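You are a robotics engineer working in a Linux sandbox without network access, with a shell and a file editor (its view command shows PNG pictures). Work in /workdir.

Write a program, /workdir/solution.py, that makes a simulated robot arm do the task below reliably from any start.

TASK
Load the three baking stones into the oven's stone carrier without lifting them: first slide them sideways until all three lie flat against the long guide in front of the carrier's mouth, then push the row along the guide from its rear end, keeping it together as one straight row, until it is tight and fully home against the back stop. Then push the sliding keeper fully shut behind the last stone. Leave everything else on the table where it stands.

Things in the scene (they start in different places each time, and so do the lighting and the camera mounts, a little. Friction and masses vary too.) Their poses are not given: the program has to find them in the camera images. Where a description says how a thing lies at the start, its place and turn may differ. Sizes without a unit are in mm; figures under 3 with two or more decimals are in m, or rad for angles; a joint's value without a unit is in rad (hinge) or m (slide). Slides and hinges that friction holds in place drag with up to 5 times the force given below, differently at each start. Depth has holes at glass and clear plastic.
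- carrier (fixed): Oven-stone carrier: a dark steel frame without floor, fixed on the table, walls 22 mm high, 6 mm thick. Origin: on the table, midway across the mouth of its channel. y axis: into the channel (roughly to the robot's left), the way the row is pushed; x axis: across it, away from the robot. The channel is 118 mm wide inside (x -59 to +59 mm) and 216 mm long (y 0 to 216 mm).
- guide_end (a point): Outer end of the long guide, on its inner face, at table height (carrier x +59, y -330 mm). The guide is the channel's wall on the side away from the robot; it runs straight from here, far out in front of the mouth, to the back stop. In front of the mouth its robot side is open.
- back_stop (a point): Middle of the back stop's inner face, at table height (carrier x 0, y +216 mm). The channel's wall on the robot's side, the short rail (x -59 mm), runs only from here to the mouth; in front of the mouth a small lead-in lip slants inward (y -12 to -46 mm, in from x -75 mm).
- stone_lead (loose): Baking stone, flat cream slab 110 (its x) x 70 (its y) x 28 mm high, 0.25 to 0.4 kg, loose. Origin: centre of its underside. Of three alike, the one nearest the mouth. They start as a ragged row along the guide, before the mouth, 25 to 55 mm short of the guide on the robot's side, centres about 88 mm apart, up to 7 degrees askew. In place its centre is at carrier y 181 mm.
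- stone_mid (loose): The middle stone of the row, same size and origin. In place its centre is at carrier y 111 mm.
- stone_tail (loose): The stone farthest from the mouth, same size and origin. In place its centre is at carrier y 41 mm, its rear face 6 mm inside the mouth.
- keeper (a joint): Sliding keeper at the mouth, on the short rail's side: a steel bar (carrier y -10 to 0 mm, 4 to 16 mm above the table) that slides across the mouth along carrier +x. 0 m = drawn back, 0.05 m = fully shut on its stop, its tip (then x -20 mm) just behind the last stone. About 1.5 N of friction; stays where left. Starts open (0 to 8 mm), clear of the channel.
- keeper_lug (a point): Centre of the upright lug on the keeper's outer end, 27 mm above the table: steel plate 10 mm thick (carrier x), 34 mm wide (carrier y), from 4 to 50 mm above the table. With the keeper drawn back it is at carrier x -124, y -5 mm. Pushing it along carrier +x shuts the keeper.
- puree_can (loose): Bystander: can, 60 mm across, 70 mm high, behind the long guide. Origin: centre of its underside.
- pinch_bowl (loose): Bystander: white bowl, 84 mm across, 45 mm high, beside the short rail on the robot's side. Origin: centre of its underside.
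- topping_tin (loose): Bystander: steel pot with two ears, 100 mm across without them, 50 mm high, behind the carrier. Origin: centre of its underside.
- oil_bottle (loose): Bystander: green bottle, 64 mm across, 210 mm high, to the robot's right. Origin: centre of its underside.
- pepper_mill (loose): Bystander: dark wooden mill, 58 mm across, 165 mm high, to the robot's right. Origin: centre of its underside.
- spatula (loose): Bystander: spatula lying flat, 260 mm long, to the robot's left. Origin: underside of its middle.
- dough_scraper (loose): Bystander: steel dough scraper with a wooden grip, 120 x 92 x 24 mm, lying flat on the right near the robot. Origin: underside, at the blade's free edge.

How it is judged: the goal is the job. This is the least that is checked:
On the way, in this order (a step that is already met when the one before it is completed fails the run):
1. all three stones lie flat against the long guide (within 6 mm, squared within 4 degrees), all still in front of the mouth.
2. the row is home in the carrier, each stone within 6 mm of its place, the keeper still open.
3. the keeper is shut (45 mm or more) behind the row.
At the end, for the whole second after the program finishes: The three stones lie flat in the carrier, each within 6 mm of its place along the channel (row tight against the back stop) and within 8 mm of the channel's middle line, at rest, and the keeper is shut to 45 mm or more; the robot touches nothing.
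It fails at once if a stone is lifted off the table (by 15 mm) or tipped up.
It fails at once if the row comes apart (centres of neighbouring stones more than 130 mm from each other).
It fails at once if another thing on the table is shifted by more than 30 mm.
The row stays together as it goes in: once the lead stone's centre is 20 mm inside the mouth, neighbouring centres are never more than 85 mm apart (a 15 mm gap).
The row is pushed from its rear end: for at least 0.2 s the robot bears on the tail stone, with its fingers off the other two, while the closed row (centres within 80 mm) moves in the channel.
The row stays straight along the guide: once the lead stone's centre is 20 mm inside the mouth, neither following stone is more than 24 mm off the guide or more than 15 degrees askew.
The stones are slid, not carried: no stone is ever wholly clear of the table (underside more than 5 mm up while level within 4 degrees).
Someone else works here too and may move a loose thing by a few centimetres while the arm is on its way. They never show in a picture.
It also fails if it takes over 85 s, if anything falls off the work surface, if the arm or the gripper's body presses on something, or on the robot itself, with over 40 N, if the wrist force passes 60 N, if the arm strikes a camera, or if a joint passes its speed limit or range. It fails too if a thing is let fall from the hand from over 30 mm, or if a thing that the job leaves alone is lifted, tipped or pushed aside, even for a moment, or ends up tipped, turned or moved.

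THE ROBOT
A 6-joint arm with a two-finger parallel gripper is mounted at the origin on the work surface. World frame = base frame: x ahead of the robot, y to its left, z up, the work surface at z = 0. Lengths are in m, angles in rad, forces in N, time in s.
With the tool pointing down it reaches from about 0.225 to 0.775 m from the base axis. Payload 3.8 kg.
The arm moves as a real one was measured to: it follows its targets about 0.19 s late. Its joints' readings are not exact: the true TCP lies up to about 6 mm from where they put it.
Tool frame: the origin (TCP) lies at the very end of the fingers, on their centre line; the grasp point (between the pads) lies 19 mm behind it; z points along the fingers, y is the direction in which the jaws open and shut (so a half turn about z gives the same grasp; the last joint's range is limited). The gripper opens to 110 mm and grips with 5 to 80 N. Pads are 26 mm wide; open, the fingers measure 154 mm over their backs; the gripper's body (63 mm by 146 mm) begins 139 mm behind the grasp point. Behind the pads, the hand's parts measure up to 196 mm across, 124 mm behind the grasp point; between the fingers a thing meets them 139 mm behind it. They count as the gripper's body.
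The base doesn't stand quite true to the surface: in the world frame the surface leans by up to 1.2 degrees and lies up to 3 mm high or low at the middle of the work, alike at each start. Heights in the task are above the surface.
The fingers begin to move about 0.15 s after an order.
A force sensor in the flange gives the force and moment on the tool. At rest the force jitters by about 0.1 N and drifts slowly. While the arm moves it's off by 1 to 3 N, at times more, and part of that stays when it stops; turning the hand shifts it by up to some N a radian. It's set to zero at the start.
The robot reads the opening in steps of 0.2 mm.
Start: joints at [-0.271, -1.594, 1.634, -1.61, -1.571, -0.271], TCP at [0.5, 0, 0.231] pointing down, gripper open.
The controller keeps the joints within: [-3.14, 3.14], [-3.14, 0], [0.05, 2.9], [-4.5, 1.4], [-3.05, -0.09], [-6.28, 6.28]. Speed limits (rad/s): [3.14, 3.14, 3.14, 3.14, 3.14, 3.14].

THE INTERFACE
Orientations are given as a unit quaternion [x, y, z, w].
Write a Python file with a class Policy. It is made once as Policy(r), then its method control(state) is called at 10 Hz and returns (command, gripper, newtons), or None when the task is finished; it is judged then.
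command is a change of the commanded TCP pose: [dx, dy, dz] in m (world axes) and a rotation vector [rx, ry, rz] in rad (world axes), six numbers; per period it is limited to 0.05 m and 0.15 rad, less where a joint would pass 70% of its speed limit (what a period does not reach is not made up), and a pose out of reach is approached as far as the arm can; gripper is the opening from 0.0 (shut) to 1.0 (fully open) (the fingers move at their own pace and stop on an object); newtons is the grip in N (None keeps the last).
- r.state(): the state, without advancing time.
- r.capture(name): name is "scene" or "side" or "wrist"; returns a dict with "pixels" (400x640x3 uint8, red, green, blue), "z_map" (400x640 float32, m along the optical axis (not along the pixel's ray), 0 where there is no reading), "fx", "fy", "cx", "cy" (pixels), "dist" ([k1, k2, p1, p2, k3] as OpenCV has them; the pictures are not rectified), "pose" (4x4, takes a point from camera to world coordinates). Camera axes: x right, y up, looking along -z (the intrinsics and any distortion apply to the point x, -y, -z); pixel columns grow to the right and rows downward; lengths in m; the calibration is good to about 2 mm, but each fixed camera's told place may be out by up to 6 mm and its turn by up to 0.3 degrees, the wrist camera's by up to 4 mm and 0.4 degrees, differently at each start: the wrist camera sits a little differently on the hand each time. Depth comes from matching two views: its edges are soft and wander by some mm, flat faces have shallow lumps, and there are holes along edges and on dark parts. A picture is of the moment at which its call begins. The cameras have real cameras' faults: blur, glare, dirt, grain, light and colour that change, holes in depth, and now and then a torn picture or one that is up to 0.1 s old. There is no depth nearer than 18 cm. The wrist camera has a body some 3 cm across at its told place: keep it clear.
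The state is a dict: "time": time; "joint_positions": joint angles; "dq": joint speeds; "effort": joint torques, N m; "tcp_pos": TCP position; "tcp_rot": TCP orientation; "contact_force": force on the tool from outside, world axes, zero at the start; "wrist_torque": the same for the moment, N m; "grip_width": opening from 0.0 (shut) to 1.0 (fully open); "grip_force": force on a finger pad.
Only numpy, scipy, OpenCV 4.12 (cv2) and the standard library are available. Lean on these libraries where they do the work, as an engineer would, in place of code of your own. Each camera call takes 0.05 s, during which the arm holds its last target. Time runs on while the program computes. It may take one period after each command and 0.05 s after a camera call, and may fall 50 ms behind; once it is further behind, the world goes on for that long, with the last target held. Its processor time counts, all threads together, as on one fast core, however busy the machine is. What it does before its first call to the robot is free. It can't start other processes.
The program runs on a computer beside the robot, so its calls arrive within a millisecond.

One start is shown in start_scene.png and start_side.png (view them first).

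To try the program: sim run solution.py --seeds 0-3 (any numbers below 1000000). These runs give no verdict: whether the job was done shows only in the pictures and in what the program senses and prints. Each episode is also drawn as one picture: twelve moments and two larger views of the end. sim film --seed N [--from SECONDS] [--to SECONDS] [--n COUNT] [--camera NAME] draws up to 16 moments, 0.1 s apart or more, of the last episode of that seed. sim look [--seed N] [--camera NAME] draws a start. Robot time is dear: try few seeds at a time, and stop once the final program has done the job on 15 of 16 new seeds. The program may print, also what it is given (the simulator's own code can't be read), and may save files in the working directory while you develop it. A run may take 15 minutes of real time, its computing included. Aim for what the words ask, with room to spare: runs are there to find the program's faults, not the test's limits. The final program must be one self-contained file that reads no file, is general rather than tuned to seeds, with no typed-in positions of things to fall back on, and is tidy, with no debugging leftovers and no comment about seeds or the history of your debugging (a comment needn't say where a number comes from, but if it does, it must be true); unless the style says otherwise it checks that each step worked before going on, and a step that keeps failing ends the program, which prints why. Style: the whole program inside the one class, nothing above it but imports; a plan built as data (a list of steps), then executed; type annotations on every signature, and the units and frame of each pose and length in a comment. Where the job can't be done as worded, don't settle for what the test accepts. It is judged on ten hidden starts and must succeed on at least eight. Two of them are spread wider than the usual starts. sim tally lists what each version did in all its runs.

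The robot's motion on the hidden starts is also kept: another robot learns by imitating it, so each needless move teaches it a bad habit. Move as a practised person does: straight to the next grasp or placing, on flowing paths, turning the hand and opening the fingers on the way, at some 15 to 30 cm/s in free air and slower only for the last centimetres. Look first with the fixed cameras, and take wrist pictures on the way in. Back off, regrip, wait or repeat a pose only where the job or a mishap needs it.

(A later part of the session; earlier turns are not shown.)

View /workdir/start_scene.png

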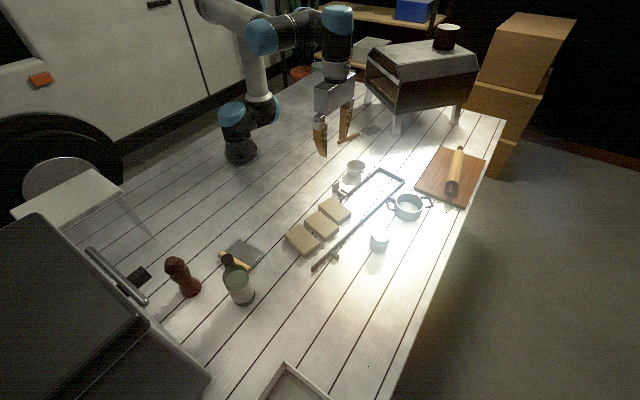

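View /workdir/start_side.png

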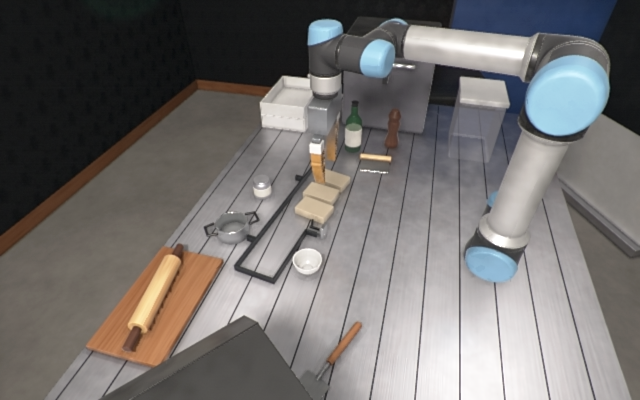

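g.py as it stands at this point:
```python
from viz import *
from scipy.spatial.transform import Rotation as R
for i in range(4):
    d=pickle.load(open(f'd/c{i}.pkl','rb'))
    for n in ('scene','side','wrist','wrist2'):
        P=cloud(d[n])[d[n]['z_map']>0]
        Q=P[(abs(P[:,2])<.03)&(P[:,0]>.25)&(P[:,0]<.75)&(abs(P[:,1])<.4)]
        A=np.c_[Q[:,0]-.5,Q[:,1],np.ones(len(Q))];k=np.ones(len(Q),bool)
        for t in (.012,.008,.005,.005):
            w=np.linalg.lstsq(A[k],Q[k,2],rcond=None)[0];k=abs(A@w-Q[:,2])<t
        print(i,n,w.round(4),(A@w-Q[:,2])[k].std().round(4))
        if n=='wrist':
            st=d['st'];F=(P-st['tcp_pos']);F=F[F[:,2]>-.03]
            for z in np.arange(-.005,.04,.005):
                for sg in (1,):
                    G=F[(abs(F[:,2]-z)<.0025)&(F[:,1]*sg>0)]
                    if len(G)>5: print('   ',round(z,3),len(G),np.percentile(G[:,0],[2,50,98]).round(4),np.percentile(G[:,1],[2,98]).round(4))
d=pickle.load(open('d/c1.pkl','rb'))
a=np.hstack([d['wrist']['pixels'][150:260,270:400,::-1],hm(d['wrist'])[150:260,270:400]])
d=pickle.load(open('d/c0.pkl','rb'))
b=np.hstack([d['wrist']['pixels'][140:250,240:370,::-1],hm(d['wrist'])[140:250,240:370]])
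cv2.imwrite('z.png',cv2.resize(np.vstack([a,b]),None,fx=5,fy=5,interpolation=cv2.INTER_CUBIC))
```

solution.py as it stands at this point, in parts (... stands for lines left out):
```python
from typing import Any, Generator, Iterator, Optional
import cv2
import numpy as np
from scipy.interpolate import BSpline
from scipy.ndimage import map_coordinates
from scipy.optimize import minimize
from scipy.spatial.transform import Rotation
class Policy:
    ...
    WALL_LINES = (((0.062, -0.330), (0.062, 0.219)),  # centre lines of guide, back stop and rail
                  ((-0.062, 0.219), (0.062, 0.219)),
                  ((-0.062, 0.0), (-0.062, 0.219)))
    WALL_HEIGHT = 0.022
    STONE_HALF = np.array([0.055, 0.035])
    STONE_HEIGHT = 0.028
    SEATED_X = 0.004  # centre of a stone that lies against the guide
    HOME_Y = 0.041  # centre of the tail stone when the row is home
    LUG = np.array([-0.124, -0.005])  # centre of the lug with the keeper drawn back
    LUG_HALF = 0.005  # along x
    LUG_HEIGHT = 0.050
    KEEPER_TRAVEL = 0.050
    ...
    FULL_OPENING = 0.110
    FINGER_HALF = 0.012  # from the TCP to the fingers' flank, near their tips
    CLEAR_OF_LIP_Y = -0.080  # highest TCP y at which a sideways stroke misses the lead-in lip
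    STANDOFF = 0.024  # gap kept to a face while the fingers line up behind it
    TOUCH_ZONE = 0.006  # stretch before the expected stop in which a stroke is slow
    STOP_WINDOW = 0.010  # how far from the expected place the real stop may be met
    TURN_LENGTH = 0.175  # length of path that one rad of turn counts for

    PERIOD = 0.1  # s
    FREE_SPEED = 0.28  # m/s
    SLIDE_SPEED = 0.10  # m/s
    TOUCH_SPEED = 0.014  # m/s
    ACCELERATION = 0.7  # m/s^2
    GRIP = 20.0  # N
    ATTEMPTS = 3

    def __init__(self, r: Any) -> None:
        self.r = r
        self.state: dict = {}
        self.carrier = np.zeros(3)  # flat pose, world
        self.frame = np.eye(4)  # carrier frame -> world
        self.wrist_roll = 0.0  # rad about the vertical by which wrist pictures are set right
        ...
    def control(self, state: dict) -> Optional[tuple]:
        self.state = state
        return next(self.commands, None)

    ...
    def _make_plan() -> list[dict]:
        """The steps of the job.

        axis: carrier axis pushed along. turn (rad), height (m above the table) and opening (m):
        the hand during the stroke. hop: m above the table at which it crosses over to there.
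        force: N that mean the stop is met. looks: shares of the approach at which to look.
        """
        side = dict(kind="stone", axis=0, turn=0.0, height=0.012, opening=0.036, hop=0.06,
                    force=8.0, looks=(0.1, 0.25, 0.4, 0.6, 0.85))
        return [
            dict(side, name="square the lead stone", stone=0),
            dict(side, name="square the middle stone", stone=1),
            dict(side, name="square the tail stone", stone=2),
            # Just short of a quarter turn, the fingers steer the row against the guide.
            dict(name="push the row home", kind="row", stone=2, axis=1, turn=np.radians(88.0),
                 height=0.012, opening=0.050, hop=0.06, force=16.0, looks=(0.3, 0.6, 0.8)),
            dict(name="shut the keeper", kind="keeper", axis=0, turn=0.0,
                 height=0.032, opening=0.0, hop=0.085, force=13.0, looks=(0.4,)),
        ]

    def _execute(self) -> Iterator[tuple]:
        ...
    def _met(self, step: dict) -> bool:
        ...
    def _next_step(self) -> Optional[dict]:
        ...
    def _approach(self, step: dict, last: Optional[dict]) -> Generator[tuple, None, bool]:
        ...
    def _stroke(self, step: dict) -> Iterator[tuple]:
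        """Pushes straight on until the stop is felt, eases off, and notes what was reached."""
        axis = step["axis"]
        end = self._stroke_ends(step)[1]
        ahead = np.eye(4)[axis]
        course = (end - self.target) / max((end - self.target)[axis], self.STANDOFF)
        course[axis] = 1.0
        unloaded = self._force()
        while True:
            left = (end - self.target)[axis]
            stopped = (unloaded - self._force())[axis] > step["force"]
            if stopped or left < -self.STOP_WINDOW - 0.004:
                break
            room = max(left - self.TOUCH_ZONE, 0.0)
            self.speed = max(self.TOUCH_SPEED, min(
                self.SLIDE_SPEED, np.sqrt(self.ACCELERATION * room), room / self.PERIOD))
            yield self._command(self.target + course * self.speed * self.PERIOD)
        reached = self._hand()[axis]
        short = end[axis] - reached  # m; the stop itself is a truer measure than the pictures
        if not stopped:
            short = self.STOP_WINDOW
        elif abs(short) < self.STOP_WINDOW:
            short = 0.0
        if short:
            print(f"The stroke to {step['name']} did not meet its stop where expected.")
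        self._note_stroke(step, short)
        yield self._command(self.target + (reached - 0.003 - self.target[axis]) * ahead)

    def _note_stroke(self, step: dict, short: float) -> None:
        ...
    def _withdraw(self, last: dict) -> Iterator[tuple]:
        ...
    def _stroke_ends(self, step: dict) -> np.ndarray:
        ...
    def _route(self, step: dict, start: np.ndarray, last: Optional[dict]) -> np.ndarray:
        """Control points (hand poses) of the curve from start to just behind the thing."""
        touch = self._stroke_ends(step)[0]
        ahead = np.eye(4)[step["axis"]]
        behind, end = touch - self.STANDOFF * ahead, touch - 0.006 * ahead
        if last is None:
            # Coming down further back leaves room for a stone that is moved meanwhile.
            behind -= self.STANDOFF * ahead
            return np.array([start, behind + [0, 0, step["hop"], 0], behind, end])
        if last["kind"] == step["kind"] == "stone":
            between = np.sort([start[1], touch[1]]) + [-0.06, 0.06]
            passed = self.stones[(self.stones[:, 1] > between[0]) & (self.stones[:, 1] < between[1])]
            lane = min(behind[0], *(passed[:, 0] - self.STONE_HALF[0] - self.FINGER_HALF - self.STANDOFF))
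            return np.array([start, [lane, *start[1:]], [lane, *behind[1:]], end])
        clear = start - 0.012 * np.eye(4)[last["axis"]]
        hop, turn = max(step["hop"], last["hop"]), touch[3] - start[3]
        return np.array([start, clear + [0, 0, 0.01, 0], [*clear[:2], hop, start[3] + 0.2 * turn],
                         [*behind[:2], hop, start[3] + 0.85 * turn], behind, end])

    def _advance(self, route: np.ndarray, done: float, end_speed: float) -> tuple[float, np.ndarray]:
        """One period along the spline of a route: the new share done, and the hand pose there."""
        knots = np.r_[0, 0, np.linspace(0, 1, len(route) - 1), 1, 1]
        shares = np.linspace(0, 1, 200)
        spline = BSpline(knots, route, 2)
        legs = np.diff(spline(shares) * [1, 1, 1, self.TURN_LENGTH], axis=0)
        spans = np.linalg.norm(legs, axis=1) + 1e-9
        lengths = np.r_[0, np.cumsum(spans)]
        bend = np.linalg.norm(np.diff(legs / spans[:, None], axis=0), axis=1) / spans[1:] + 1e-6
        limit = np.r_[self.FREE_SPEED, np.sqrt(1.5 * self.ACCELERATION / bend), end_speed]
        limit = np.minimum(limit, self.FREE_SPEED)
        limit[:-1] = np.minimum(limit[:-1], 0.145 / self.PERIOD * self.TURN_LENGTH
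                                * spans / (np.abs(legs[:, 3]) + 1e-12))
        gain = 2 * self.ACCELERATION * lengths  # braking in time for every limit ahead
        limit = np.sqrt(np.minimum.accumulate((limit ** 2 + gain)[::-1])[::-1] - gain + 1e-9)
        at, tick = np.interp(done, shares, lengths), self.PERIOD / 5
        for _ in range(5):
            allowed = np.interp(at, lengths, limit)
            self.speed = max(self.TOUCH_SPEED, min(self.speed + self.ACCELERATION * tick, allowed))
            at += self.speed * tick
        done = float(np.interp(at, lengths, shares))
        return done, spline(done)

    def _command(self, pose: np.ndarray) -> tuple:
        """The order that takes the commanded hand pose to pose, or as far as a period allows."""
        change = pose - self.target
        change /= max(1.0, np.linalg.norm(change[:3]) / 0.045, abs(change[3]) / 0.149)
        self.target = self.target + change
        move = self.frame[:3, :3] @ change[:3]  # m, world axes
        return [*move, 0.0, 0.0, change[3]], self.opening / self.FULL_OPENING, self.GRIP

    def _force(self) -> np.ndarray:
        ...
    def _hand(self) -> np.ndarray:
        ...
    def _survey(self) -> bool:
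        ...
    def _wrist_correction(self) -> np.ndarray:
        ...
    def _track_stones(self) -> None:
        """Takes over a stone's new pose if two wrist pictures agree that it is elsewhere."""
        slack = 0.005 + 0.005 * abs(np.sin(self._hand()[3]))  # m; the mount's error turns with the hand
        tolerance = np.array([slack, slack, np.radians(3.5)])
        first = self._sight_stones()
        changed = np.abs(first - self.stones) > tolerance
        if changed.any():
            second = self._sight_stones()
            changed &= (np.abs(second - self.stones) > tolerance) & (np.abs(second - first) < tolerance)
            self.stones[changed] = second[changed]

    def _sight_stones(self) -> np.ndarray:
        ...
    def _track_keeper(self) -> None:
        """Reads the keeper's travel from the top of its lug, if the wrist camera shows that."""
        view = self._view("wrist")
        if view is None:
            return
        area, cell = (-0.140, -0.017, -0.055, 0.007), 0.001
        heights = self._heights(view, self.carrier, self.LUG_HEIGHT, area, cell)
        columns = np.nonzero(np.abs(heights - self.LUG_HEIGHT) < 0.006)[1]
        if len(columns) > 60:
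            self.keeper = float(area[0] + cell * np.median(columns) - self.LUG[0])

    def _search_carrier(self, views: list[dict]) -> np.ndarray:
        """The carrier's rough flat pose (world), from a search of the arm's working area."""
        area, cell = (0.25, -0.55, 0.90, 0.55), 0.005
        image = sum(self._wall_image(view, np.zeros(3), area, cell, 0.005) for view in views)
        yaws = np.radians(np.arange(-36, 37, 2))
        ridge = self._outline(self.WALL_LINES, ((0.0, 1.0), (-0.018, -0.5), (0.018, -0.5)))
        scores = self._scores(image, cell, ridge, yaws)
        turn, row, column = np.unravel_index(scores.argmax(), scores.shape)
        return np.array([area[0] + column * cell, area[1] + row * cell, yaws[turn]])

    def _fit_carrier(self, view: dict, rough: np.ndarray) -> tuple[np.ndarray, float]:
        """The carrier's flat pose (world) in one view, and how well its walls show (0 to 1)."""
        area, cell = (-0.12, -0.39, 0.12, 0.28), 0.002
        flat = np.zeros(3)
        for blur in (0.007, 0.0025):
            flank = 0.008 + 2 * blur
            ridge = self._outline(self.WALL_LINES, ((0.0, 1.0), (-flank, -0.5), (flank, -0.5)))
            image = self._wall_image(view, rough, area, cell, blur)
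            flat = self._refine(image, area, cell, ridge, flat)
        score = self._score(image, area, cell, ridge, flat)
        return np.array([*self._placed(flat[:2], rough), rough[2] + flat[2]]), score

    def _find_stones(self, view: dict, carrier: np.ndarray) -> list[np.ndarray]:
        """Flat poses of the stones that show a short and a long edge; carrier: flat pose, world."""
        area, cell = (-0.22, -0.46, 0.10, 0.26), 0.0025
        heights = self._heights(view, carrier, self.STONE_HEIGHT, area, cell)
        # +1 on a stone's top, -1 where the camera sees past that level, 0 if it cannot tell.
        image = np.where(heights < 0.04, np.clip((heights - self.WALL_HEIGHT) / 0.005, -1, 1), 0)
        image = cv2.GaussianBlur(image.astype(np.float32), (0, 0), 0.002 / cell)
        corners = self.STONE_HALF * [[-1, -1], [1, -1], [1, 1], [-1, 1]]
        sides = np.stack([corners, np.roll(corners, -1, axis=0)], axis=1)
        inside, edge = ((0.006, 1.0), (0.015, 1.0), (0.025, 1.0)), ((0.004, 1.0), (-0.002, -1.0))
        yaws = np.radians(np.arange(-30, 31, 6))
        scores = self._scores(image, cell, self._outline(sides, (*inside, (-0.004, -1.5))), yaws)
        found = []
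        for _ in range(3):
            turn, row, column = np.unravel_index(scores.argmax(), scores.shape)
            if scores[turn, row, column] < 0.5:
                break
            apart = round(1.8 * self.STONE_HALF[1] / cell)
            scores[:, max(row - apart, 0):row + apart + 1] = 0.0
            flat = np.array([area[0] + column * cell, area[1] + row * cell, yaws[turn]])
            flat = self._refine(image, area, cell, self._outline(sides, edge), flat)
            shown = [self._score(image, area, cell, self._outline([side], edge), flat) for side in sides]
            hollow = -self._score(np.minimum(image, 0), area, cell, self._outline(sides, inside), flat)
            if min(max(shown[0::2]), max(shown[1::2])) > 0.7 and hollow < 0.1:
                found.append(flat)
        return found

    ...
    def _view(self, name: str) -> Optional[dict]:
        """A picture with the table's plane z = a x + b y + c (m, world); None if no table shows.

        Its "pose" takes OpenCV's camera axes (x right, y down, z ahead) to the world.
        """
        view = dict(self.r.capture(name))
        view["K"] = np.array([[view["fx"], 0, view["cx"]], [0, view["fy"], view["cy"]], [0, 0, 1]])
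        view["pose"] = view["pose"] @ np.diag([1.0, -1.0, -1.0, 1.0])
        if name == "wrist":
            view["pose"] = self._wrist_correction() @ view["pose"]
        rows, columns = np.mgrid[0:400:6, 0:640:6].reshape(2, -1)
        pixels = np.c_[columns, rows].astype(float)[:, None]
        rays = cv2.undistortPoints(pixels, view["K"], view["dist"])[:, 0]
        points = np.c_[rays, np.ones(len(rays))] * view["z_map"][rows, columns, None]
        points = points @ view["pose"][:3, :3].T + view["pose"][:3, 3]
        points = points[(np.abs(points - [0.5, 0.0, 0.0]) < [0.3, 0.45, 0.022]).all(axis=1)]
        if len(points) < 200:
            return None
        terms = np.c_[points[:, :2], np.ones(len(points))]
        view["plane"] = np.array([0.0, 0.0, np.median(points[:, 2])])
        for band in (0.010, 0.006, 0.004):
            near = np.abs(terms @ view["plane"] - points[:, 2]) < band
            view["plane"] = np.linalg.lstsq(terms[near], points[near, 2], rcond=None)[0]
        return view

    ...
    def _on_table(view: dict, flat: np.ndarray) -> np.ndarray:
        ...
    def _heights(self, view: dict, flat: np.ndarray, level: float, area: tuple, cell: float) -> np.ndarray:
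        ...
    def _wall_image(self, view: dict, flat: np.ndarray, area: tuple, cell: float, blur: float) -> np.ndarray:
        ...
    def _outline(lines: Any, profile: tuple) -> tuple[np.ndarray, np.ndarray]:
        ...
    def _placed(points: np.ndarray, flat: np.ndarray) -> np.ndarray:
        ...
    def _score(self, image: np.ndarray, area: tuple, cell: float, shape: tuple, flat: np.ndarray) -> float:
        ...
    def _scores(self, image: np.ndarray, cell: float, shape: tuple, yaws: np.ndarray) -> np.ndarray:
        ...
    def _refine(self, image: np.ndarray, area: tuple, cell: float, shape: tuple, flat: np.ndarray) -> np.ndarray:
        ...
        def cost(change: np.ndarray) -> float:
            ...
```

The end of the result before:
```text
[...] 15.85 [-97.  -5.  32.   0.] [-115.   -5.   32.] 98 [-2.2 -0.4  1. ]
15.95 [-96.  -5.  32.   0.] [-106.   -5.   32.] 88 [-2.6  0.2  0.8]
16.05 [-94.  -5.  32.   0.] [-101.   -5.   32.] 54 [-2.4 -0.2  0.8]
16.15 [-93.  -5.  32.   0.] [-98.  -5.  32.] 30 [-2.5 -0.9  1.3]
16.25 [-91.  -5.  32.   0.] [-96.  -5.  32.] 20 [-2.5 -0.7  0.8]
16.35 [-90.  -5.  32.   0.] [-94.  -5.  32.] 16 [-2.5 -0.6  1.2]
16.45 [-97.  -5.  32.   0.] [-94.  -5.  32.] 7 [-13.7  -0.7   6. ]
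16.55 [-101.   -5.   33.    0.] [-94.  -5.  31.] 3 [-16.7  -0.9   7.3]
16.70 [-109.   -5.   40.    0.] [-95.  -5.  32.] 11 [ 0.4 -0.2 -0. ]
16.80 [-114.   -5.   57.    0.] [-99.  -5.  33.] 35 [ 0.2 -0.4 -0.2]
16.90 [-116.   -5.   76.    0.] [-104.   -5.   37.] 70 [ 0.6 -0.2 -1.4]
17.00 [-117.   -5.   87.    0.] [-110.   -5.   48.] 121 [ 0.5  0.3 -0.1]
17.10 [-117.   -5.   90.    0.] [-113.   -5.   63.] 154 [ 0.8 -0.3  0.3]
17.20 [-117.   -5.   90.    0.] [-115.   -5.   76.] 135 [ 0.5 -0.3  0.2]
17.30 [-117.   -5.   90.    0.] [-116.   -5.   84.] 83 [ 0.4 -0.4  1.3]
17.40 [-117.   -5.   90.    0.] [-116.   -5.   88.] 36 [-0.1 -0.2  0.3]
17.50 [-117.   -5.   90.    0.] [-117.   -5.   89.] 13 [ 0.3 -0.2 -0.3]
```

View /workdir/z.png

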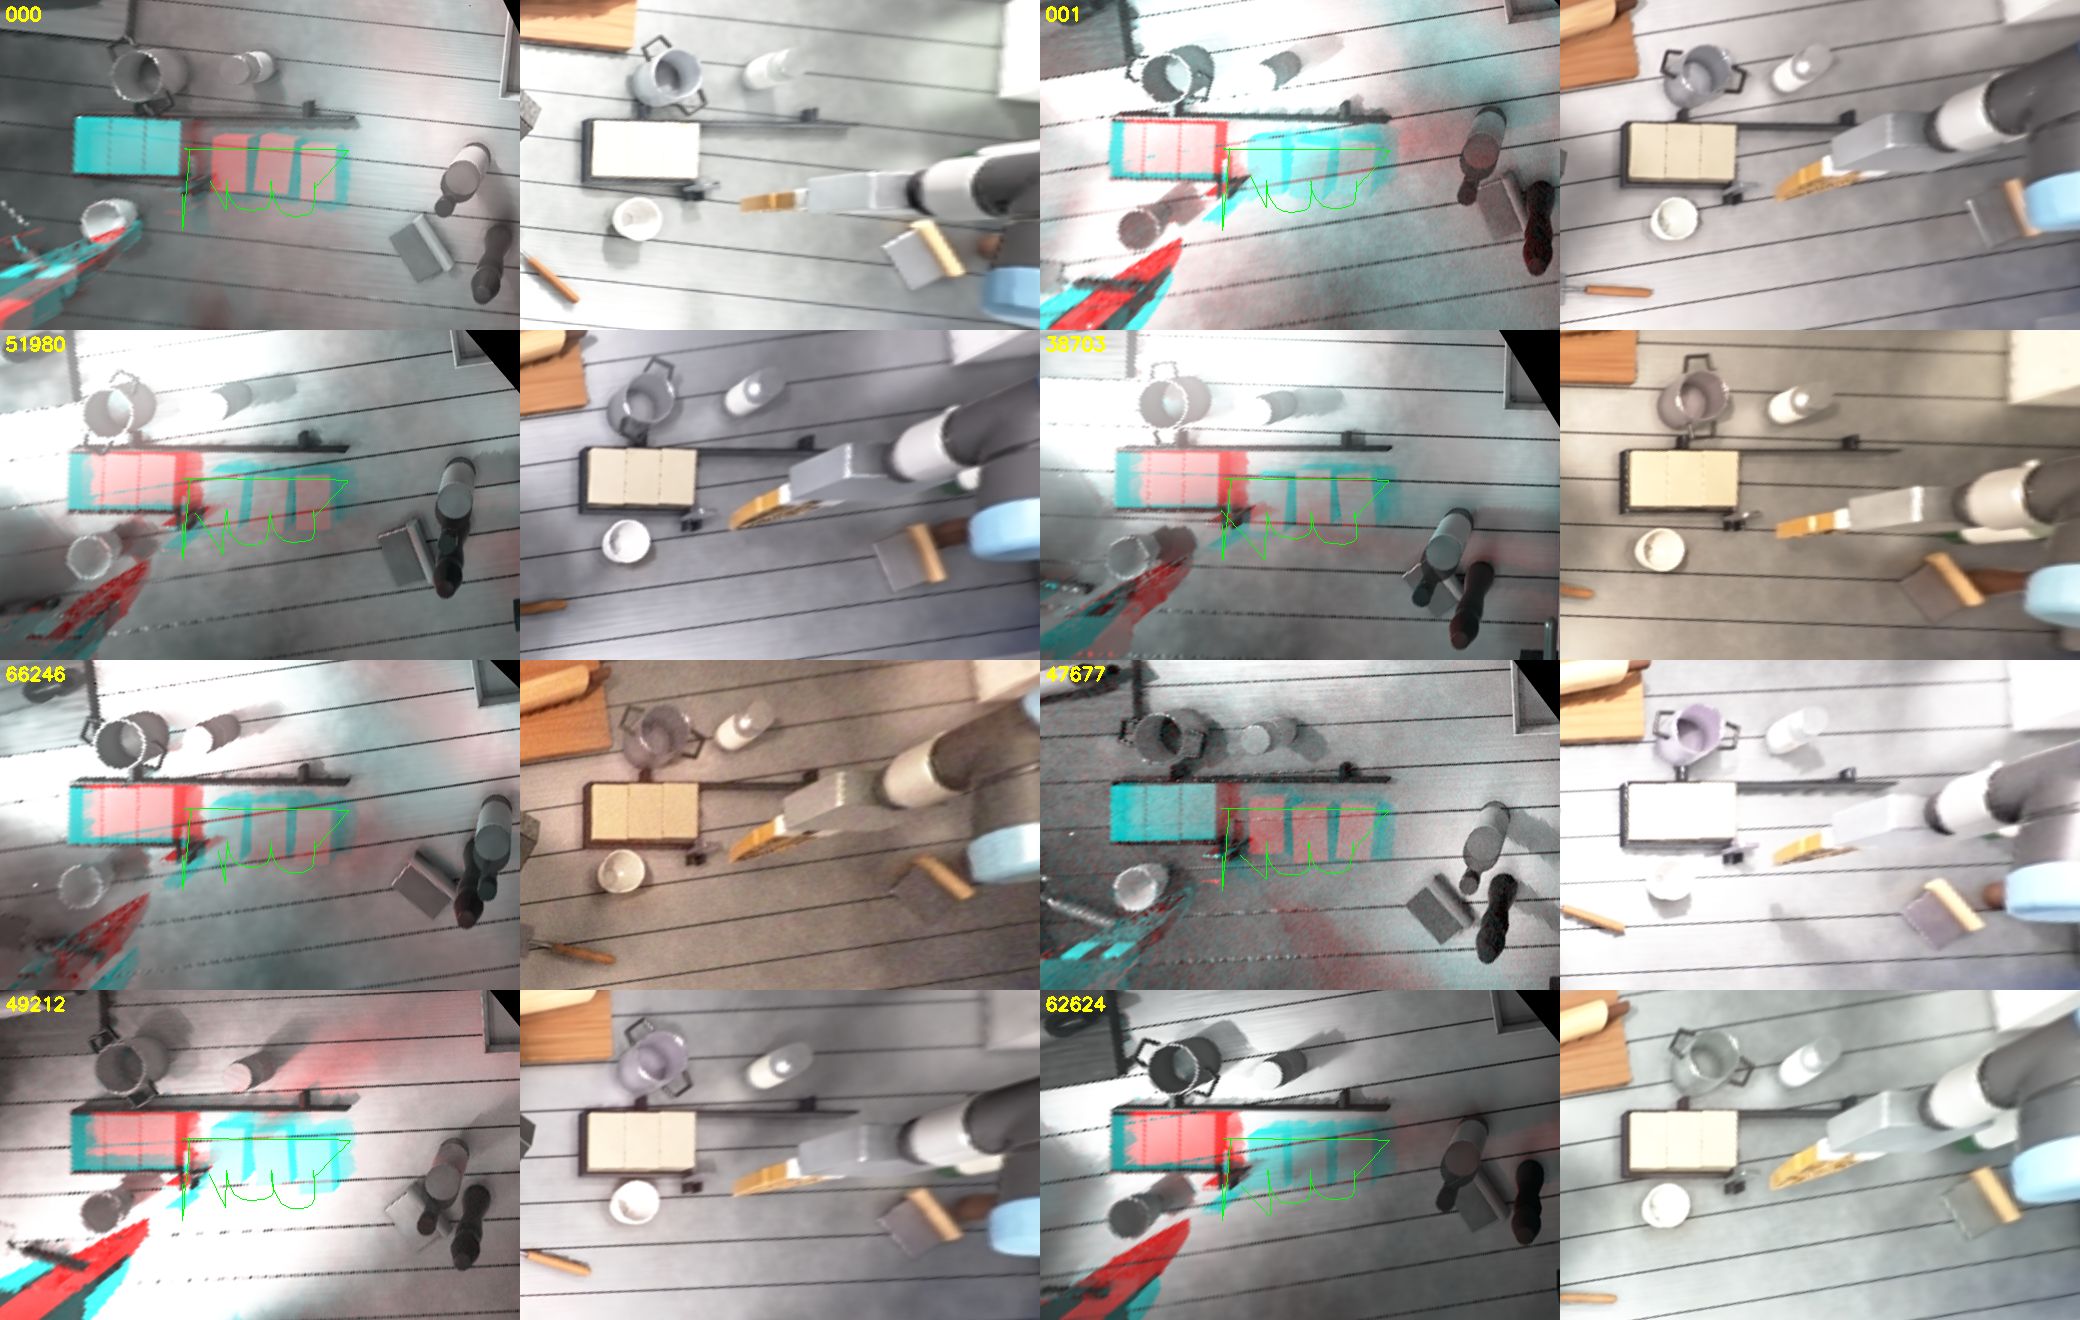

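```bash
cd /workdir; sed -i 's/force=8.0, looks=(0.1, 0.25, 0.4, 0.6, 0.85)/force=9.0, looks=(0.2, 0.45, 0.75)/; s/force=13.0/force=14.0/' solution.py
cat > fault.py <<'E'
_Dev=Policy
class Policy(_Dev):
    seen=None
    def _approach(s,step,last):
        s.seen=s.seen or {}
        s.seen[step['name']]=s.seen.get(step['name'],0)+1
        s.first=s.seen[step['name']]==1; s.step=step
        if s.first and step['kind']=='stone':
            s.stones[step['stone']]+=[[.028,.012,0],[.02,-.015,.1],[.02,.03,0]][step['stone']]
        print('%.2f approach'%s.state['time'],step['name'])
        return (yield from super()._approach(step,last))
    def _force(s):
        f=super()._force(); st=getattr(s,'step',None)
        if st and s.first and getattr(s,'inst',0):
            if st.get('stone')==1 and s.target[0]>-.075 or st['kind']=='keeper' and s.target[0]>-.108: f=f-[30,0,0]
            if st['kind']=='row' and s.target[1]>-.12: f=f-[0,30,0]
        return f
    def _stroke(s,step):
        g=super()._stroke(step); s.inst=0; yield next(g); s.inst=1
        yield from g
        s.inst=0
    def _note_stroke(s,step,short):
        super()._note_stroke(step,short if step['kind']=='row' else 0.0)
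E
cat solution.py tail.py fault.py > dev.py; sim run dev.py --seeds 8-9
cat > off2.py <<'E'
import pickle,glob,numpy as np,copy
np.set_printoptions(suppress=True,linewidth=200)
from solution import Policy
class Rb:
    def capture(s,n): return s.d[n]
for f in sorted(glob.glob('L/*')):
    d=pickle.load(open(f,'rb')); out=[]
    for mode in ('none','top90','top130','low','right','noscene','nofixed'):
        r=Rb(); r.d={n:copy.deepcopy(c) for n,st,c in d['caps'][:3]}
        z=r.d['wrist']['z_map']
        if mode=='top90': z[:90]=0
        if mode=='top130': z[:130]=0
        if mode=='low': z[140:]=0
        if mode=='right': z[:,520:]=0
        if mode in('noscene','nofixed'): r.d['scene']['z_map'][:]=0
        if mode=='nofixed': r.d['side']['z_map'][:]=0
        p=Policy(r); p.state=d['caps'][0][1]; ok=p._survey()
        if mode=='none': b=p
        else: out.append('%s %s'%(mode,((p.carrier-b.carrier)*[1000,1000,57.3]).round(1).tolist()+[int(abs(p.stones-b.stones)[:,:2].max()*1000)] if ok else 'FAIL'))
    print(*out)
E
python3 off2.py
```

View /workdir/pics/film_12_4.png

```text
seed 8: stopped at 23.70 s: the program stopped with an error, or used up its computing time (23.7 s, 0.1 s of it while the program computed)
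  peaks (forces smoothed over 0.04 s; joint_speed as a share of its limit): {'wrist_N': 28.41, 'joint_speed': 0.45}
  printed:
    Traceback (most recent call last):
      File "/workdir/dev.py", line 541, in control
        _pk.dump(dict(log=s.log,caps=s.r.caps,carrier=s.carrier,frame=s.frame),open(f,'wb'))
        ~~~~~~~~^^^^^^^^^^^^^^^^^^^^^^^^^^^^^^^^^^^^^^^^^^^^^^^^^^^^^^^^^^^^^^^^^^^^^^^^^^^^
    OSError: [Errno 27] File too large
    survey True [0.591 0.057 0.014] roll -1.18 [[-29.0, -94.0, -6.0], [-32.0, -180.0, -3.0], [-45.0, -268.0, 0.0]]
    0.00 approach square the lead stone
       0.85 second look [-103.  -67.  160.  -20.] [[-28.0, -12.0, 0.0], [0.0, 0.0, 0.0], [0.0, 0.0, 0.0]]
    3.05 square the lead stone off 2.7 0.0 [-19.5   0.9  13.6]
    3.15 approach square the middle stone
       3.50 second look [-72. -97.  12.   0.] [[0.0, 0.0, 0.0], [-18.0, 15.0, -5.0], [0.0, 0.0, 0.0]]
    The stroke to square the middle stone did not meet its stop where expected.
    4.50 square the middle stone off -29.2 0.0 [-30.2  -0.5   0.2]
       4.60 second look [ -84. -179.   12.    0.] [[0.0, 0.0, 0.0], [-21.0, 0.0, 0.0], [0.0, 0.0, 0.0]]
    4.60 approach square the middle stone
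    6.55 square the middle stone off 3.5 0.0 [-10.   -0.4   6.6]
    6.65 approach square the tail stone
       7.10 second look [ -85. -183.   12.    0.] [[0.0, 0.0, 0.0], [0.0, 0.0, 0.0], [-18.0, -31.0, 0.0]]
    9.30 square the tail stone off 4.7 0.0 [-11.8   0.4   7.1]
       9.40 second look [ -58. -269.   12.   -0.] [[5.0, -6.0, 0.0], [5.0, 0.0, 0.0], [5.0, 0.0, 0.0]]
    9.40 approach push the row home
    The stroke to push the row home did not meet its stop where expected.
    13.35 push the row home off -124.2 0.12423350504480388 [  2.5 -33.4   0.4]
    13.45 approach push the row home
    16.85 push the row home off 1.6 0.0 [  1.3 -18.8   0.9]
    16.95 approach shut the keeper
    The stroke to shut the keeper did not meet its stop where expected.
    19.25 shut the keeper off -34.1 0.0 [-34.1   1.2   1.6]
    keeper 0.024999999999999994
    20.30 approach shut the keeper
    22.50 shut the keeper off 1.4 0.0 [-15.7   0.6   7.1]
    keeper 0.05099999999999999
    Done: the row is home and the keeper is shut.
    log L/10041.pkl end 23.55
seed 9: stopped at 22.65 s: the program stopped with an error, or used up its computing time (22.65 s, 0.1 s of it while the program computed)
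  peaks (forces smoothed over 0.04 s; joint_speed as a share of its limit): {'wrist_N': 21.96, 'joint_speed': 0.44}
  printed:
    Traceback (most recent call last):
      File "/workdir/dev.py", line 541, in control
        _pk.dump(dict(log=s.log,caps=s.r.caps,carrier=s.carrier,frame=s.frame),open(f,'wb'))
        ~~~~~~~~^^^^^^^^^^^^^^^^^^^^^^^^^^^^^^^^^^^^^^^^^^^^^^^^^^^^^^^^^^^^^^^^^^^^^^^^^^^^
    OSError: [Errno 27] File too large
    survey True [0.568 0.037 0.008] roll -0.65 [[-46.0, -95.0, 1.0], [-33.0, -181.0, -1.0], [-35.0, -268.0, 2.0]]
    0.00 approach square the lead stone
       0.95 second look [-102.  -62.  143.   -9.] [[-28.0, -12.0, 0.0], [0.0, 0.0, 0.0], [0.0, 0.0, 0.0]]
    3.05 square the lead stone off -1.1 0.0 [-14.5  -0.1   8.9]
    3.15 approach square the middle stone
       3.50 second look [-76. -97.  12.   0.] [[0.0, 0.0, 0.0], [-20.0, 14.0, -6.0], [0.0, 0.0, 0.0]]
    The stroke to square the middle stone did not meet its stop where expected.
    4.60 square the middle stone off -22.0 0.0 [-30.8   0.2  -0.6]
       4.70 second look [ -78. -182.   12.    0.] [[0.0, 0.0, 0.0], [-13.0, 0.0, 0.0], [0.0, 0.0, 0.0]]
    4.70 approach square the middle stone
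    6.25 square the middle stone off -1.0 0.0 [-14.    0.7   8. ]
    6.35 approach square the tail stone
       6.70 second look [ -76. -183.   12.    0.] [[0.0, 0.0, 0.0], [0.0, 0.0, 0.0], [-20.0, -32.0, 0.0]]
    8.50 square the tail stone off -1.0 0.0 [-13.8   0.7   7.6]
       8.60 second look [ -64. -270.   12.   -0.] [[0.0, -7.0, 0.0], [0.0, 0.0, 0.0], [0.0, 0.0, 0.0]]
    8.60 approach push the row home
    The stroke to push the row home did not meet its stop where expected.
    12.55 push the row home off -125.2 0.12523741994925963 [ -3.1 -32.    1. ]
       12.65 second look [   2. -123.   12. 1536.] [[0.0, 0.0, 0.0], [0.0, 0.0, 0.0], [0.0, 11.0, 0.0]]
    12.65 approach push the row home
    16.00 push the row home off 1.9 0.0 [ -4.4 -16.    0.9]
    16.10 approach shut the keeper
    The stroke to shut the keeper did not meet its stop where expected.
    18.40 shut the keeper off -34.3 0.0 [-36.   -0.2   2.4]
    keeper 0.025999999999999995
    19.45 approach shut the keeper
    21.45 shut the keeper off -1.2 0.0 [-14.7  -0.2   6.2]
    keeper 0.05099999999999999
    Done: the row is home and the keeper is shut.
    log L/58424.pkl end 22.5
seed 8 drawn, picture: /workdir/pics/film_14_8.png
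seed 9 drawn, picture: /workdir/pics/film_14_9.png
2 run
top90 [-0.0, 0.1, 0.0, 0] top130 [-1.2, -0.8, -0.0, 4] low [-0.5, 0.5, -0.0, 5] right [0.0, -0.1, 0.0, 0] noscene [-0.0, 0.0, 0.0, 0] nofixed [-0.9, 0.7, 0.8, 0]
top90 [-0.4, -0.3, 0.0, 0] top130 [0.5, -0.3, 0.0, 1] low [-0.1, -0.4, 0.0, 6] right [0.1, 0.0, 0.0, 1] noscene [-0.1, 0.1, 0.1, 0] nofixed [-1.0, 1.1, 1.1, 0]
Traceback (most recent call last):
  File "/workdir/off2.py", line 7, in <module>
    d=pickle.load(open(f,'rb')); out=[]
_pickle.UnpicklingError: pickle data was truncated
```

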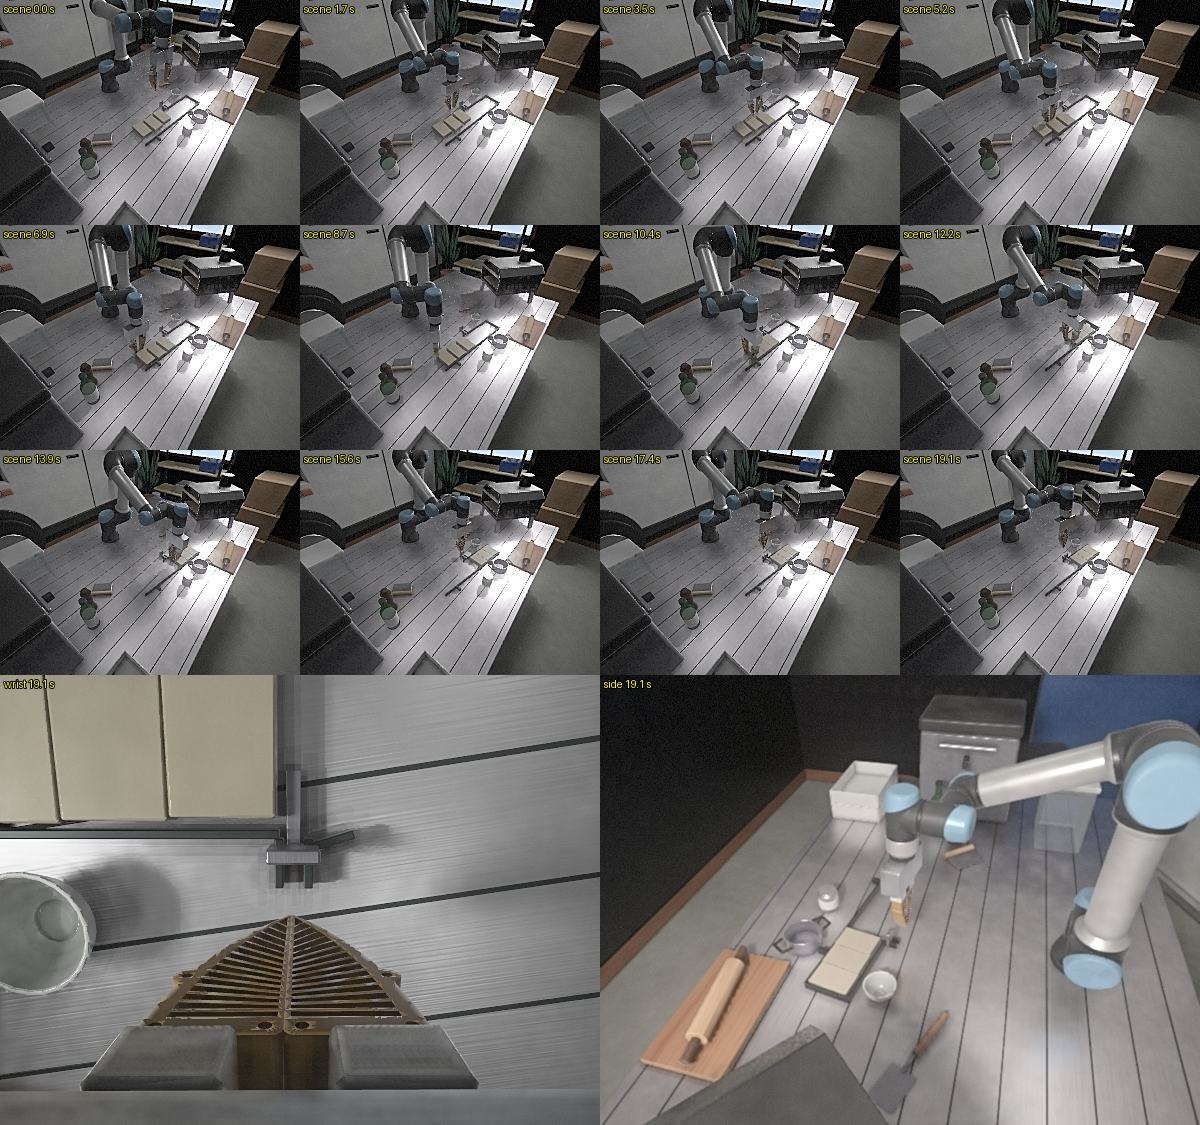

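```bash
cd /workdir; rm L/10041.pkl L/58424.pkl; python3 - <<'E'
s=open('solution.py').read()
def rep(a,b):
    global s
    assert s.count(a)==1,a
    s=s.replace(a,b)
rep('''        slack = 0.005 + 0.005 * abs(np.sin(self._hand()[3]))  # m; the mount's error turns with the hand
''','''        # m; more with the hand turned, as the error of the camera's mount turns with it
        slack = 0.008 + 0.004 * abs(np.sin(self._hand()[3]))
''')
rep('''    ATTEMPTS = 3
''','''    MAX_MOVE = 0.045  # m per period
    MAX_TURN = 0.148  # rad per period
    ATTEMPTS = 3
''')
rep('''        limit[:-1] = np.minimum(limit[:-1], 0.145 / self.PERIOD * self.TURN_LENGTH
                                * spans / (np.abs(legs[:, 3]) + 1e-12))
''','''        turning = np.abs(legs[:, 3]) / self.TURN_LENGTH / spans + 1e-9  # rad per m of path
        limit[:-1] = np.minimum(limit[:-1], 0.98 * self.MAX_TURN / self.PERIOD / turning)
''')
rep("/ 0.045, abs(change[3]) / 0.149)","/ self.MAX_MOVE, abs(change[3]) / self.MAX_TURN)")
rep('''            between = np.sort([start[1], touch[1]]) + [-0.06, 0.06]
            passed = self.stones[(self.stones[:, 1] > between[0]) & (self.stones[:, 1] < between[1])]
            lane = min(behind[0], *(passed[:, 0] - self.STONE_HALF[0] - self.FINGER_HALF - self.STANDOFF))
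''','''            # Stay low, in a lane (carrier x) that clears every stone on the way.
            low, high = np.sort([start[1], touch[1]]) + [-0.06, 0.06]  # m, carrier y
            faces = [x - self.STONE_HALF[0] for x, y, _ in self.stones if low < y < high]
            lane = min([behind[0], *(np.array(faces) - self.FINGER_HALF - self.STANDOFF)])
''')
rep('''        clear = start - 0.012''','''        # Ease away from the last face and hop over, turning on the way.
        clear = start - 0.012''')
rep("            left = (end - self.target)[axis]\n","            left = (end - self.target)[axis]  # m to the expected stop\n")
rep('''        short = end[axis] - reached  # m; the stop itself is a truer measure than the pictures
''','''        short = end[axis] - reached  # m
''')
rep('''            short = 0.0
''','''            short = 0.0  # the stop itself is a truer measure than the pictures
''')
rep("(-0.140, -0.017, -0.055, 0.007), 0.001","(-0.140, -0.017, -0.055, 0.007), 0.001  # m, carrier frame")
rep("(0.25, -0.55, 0.90, 0.55), 0.005","(0.25, -0.55, 0.90, 0.55), 0.005  # m, world")
rep("(-0.12, -0.39, 0.12, 0.28), 0.002","(-0.12, -0.39, 0.12, 0.28), 0.002  # m, in the frame at rough")
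rep("(-0.22, -0.46, 0.10, 0.26), 0.0025","(-0.22, -0.46, 0.10, 0.26), 0.0025  # m, carrier frame")
rep("for blur in (0.007, 0.0025):","for blur in (0.007, 0.0025):  # m")
rep('''        points = points[(np.abs(points - [0.5''','''        # Keep what lies near table height in the arm's working area (m, world).
        points = points[(np.abs(points - [0.5''')
rep("for band in (0.010, 0.006, 0.004):","for band in (0.010, 0.006, 0.004):  # m")
rep('''        self.state = state
        return next''','''        """The next (command, gripper, newtons), or None when the program has ended."""
        self.state = state
        return next''')
open('solution.py','w').write(s)
E
python3 off2.py; sim run solution.py --seeds 100-107
```

```text
top90 [-0.0, 0.1, 0.0, 0] top130 [-1.2, -0.8, -0.0, 4] low [-0.5, 0.5, -0.0, 5] right [0.0, -0.1, 0.0, 0] noscene [-0.0, 0.0, 0.0, 0] nofixed [-0.9, 0.7, 0.8, 0]
top90 [-0.4, -0.3, 0.0, 0] top130 [0.5, -0.3, 0.0, 1] low [-0.1, -0.4, 0.0, 6] right [0.1, 0.0, 0.0, 1] noscene [-0.1, 0.1, 0.1, 0] nofixed [-1.0, 1.1, 1.1, 0]
top90 [-1.7, 0.8, 0.0, 4] top130 [-1.7, 0.6, 0.0, 4] low [0.0, -0.1, 0.0, 3] right [0.0, 0.1, 0.0, 2] noscene [0.0, -0.2, -0.2, 0] nofixed [-0.1, 0.8, 0.7, 0]
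top90 [0.6, 0.2, -0.1, 2] top130 FAIL low [-0.3, -0.1, 0.0, 7] right [0.7, -0.4, 0.0, 8] noscene [0.3, 0.5, -0.0, 1] nofixed [-0.2, 0.4, 0.3, 0]
top90 [-1.7, 0.3, 0.0, 2] top130 [-1.7, 0.5, 0.0, 3] low [0.3, 0.2, 0.0, 3] right [0.1, 0.1, 0.0, 0] noscene [0.3, -0.4, -0.3, 0] nofixed [-0.9, 1.4, 0.8, 0]
top90 [0.0, -0.0, 0.0, 0] top130 FAIL low FAIL right [-0.0, -0.1, 0.0, 4] noscene [1.0, 0.1, -0.0, 1] nofixed [0.0, -0.0, -0.0, 0]
top90 [-1.6, 1.2, 0.0, 3] top130 FAIL low [0.1, -0.1, 0.0, 4] right [0.3, 0.2, 0.0, 4] noscene [0.0, -0.3, 0.1, 0] nofixed [-0.5, 1.6, 1.0, 0]
top90 [-0.6, 1.7, 0.0, 1] top130 FAIL low [0.1, -0.0, 0.0, 1] right [0.1, 0.4, 0.0, 0] noscene [-0.0, 0.1, 0.0, 0] nofixed [-0.8, 1.4, 0.7, 0]
seed 100: ran (19.64 s, 0.09 s of it while the program computed)
  peaks (forces smoothed over 0.04 s; joint_speed as a share of its limit): {'wrist_N': 30.7, 'joint_speed': 0.44}
  printed:
    Done: the row is home and the keeper is shut.
seed 101: ran (19.53 s, 0.08 s of it while the program computed)
  peaks (forces smoothed over 0.04 s; joint_speed as a share of its limit): {'wrist_N': 28.92, 'joint_speed': 0.44}
  printed:
    Done: the row is home and the keeper is shut.
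seed 102: ran (18.98 s, 0.08 s of it while the program computed)
  peaks (forces smoothed over 0.04 s; joint_speed as a share of its limit): {'wrist_N': 24.88, 'joint_speed': 0.45}
  printed:
    Done: the row is home and the keeper is shut.
seed 103: ran (19.89 s, 0.09 s of it while the program computed)
  peaks (forces smoothed over 0.04 s; joint_speed as a share of its limit): {'wrist_N': 26.42, 'joint_speed': 0.45}
  printed:
    Done: the row is home and the keeper is shut.
seed 104: ran (19.48 s, 0.08 s of it while the program computed)
  peaks (forces smoothed over 0.04 s; joint_speed as a share of its limit): {'wrist_N': 23.75, 'joint_speed': 0.46}
  printed:
    Done: the row is home and the keeper is shut.
seed 105: ran (19.39 s, 0.09 s of it while the program computed)
  peaks (forces smoothed over 0.04 s; joint_speed as a share of its limit): {'wrist_N': 30.29, 'joint_speed': 0.45}
  printed:
    Done: the row is home and the keeper is shut.
seed 106: ran (18.39 s, 0.09 s of it while the program computed)
  peaks (forces smoothed over 0.04 s; joint_speed as a share of its limit): {'wrist_N': 23.76, 'joint_speed': 0.44}
  printed:
    Done: the row is home and the keeper is shut.
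seed 107: ran (18.79 s, 0.09 s of it while the program computed)
  peaks (forces smoothed over 0.04 s; joint_speed as a share of its limit): {'wrist_N': 28.84, 'joint_speed': 0.44}
  printed:
    Done: the row is home and the keeper is shut.
seed 100 drawn, picture: /workdir/pics/film_22_100.png
seed 101 drawn, picture: /workdir/pics/film_22_101.png
seed 102 drawn, picture: /workdir/pics/film_22_102.png
seed 103 drawn, picture: /workdir/pics/film_22_103.png
seed 104 drawn, picture: /workdir/pics/film_22_104.png
seed 105 drawn, picture: /workdir/pics/film_22_105.png
seed 106 drawn, picture: /workdir/pics/film_22_106.png
seed 107 drawn, picture: /workdir/pics/film_22_107.png
8 run
```

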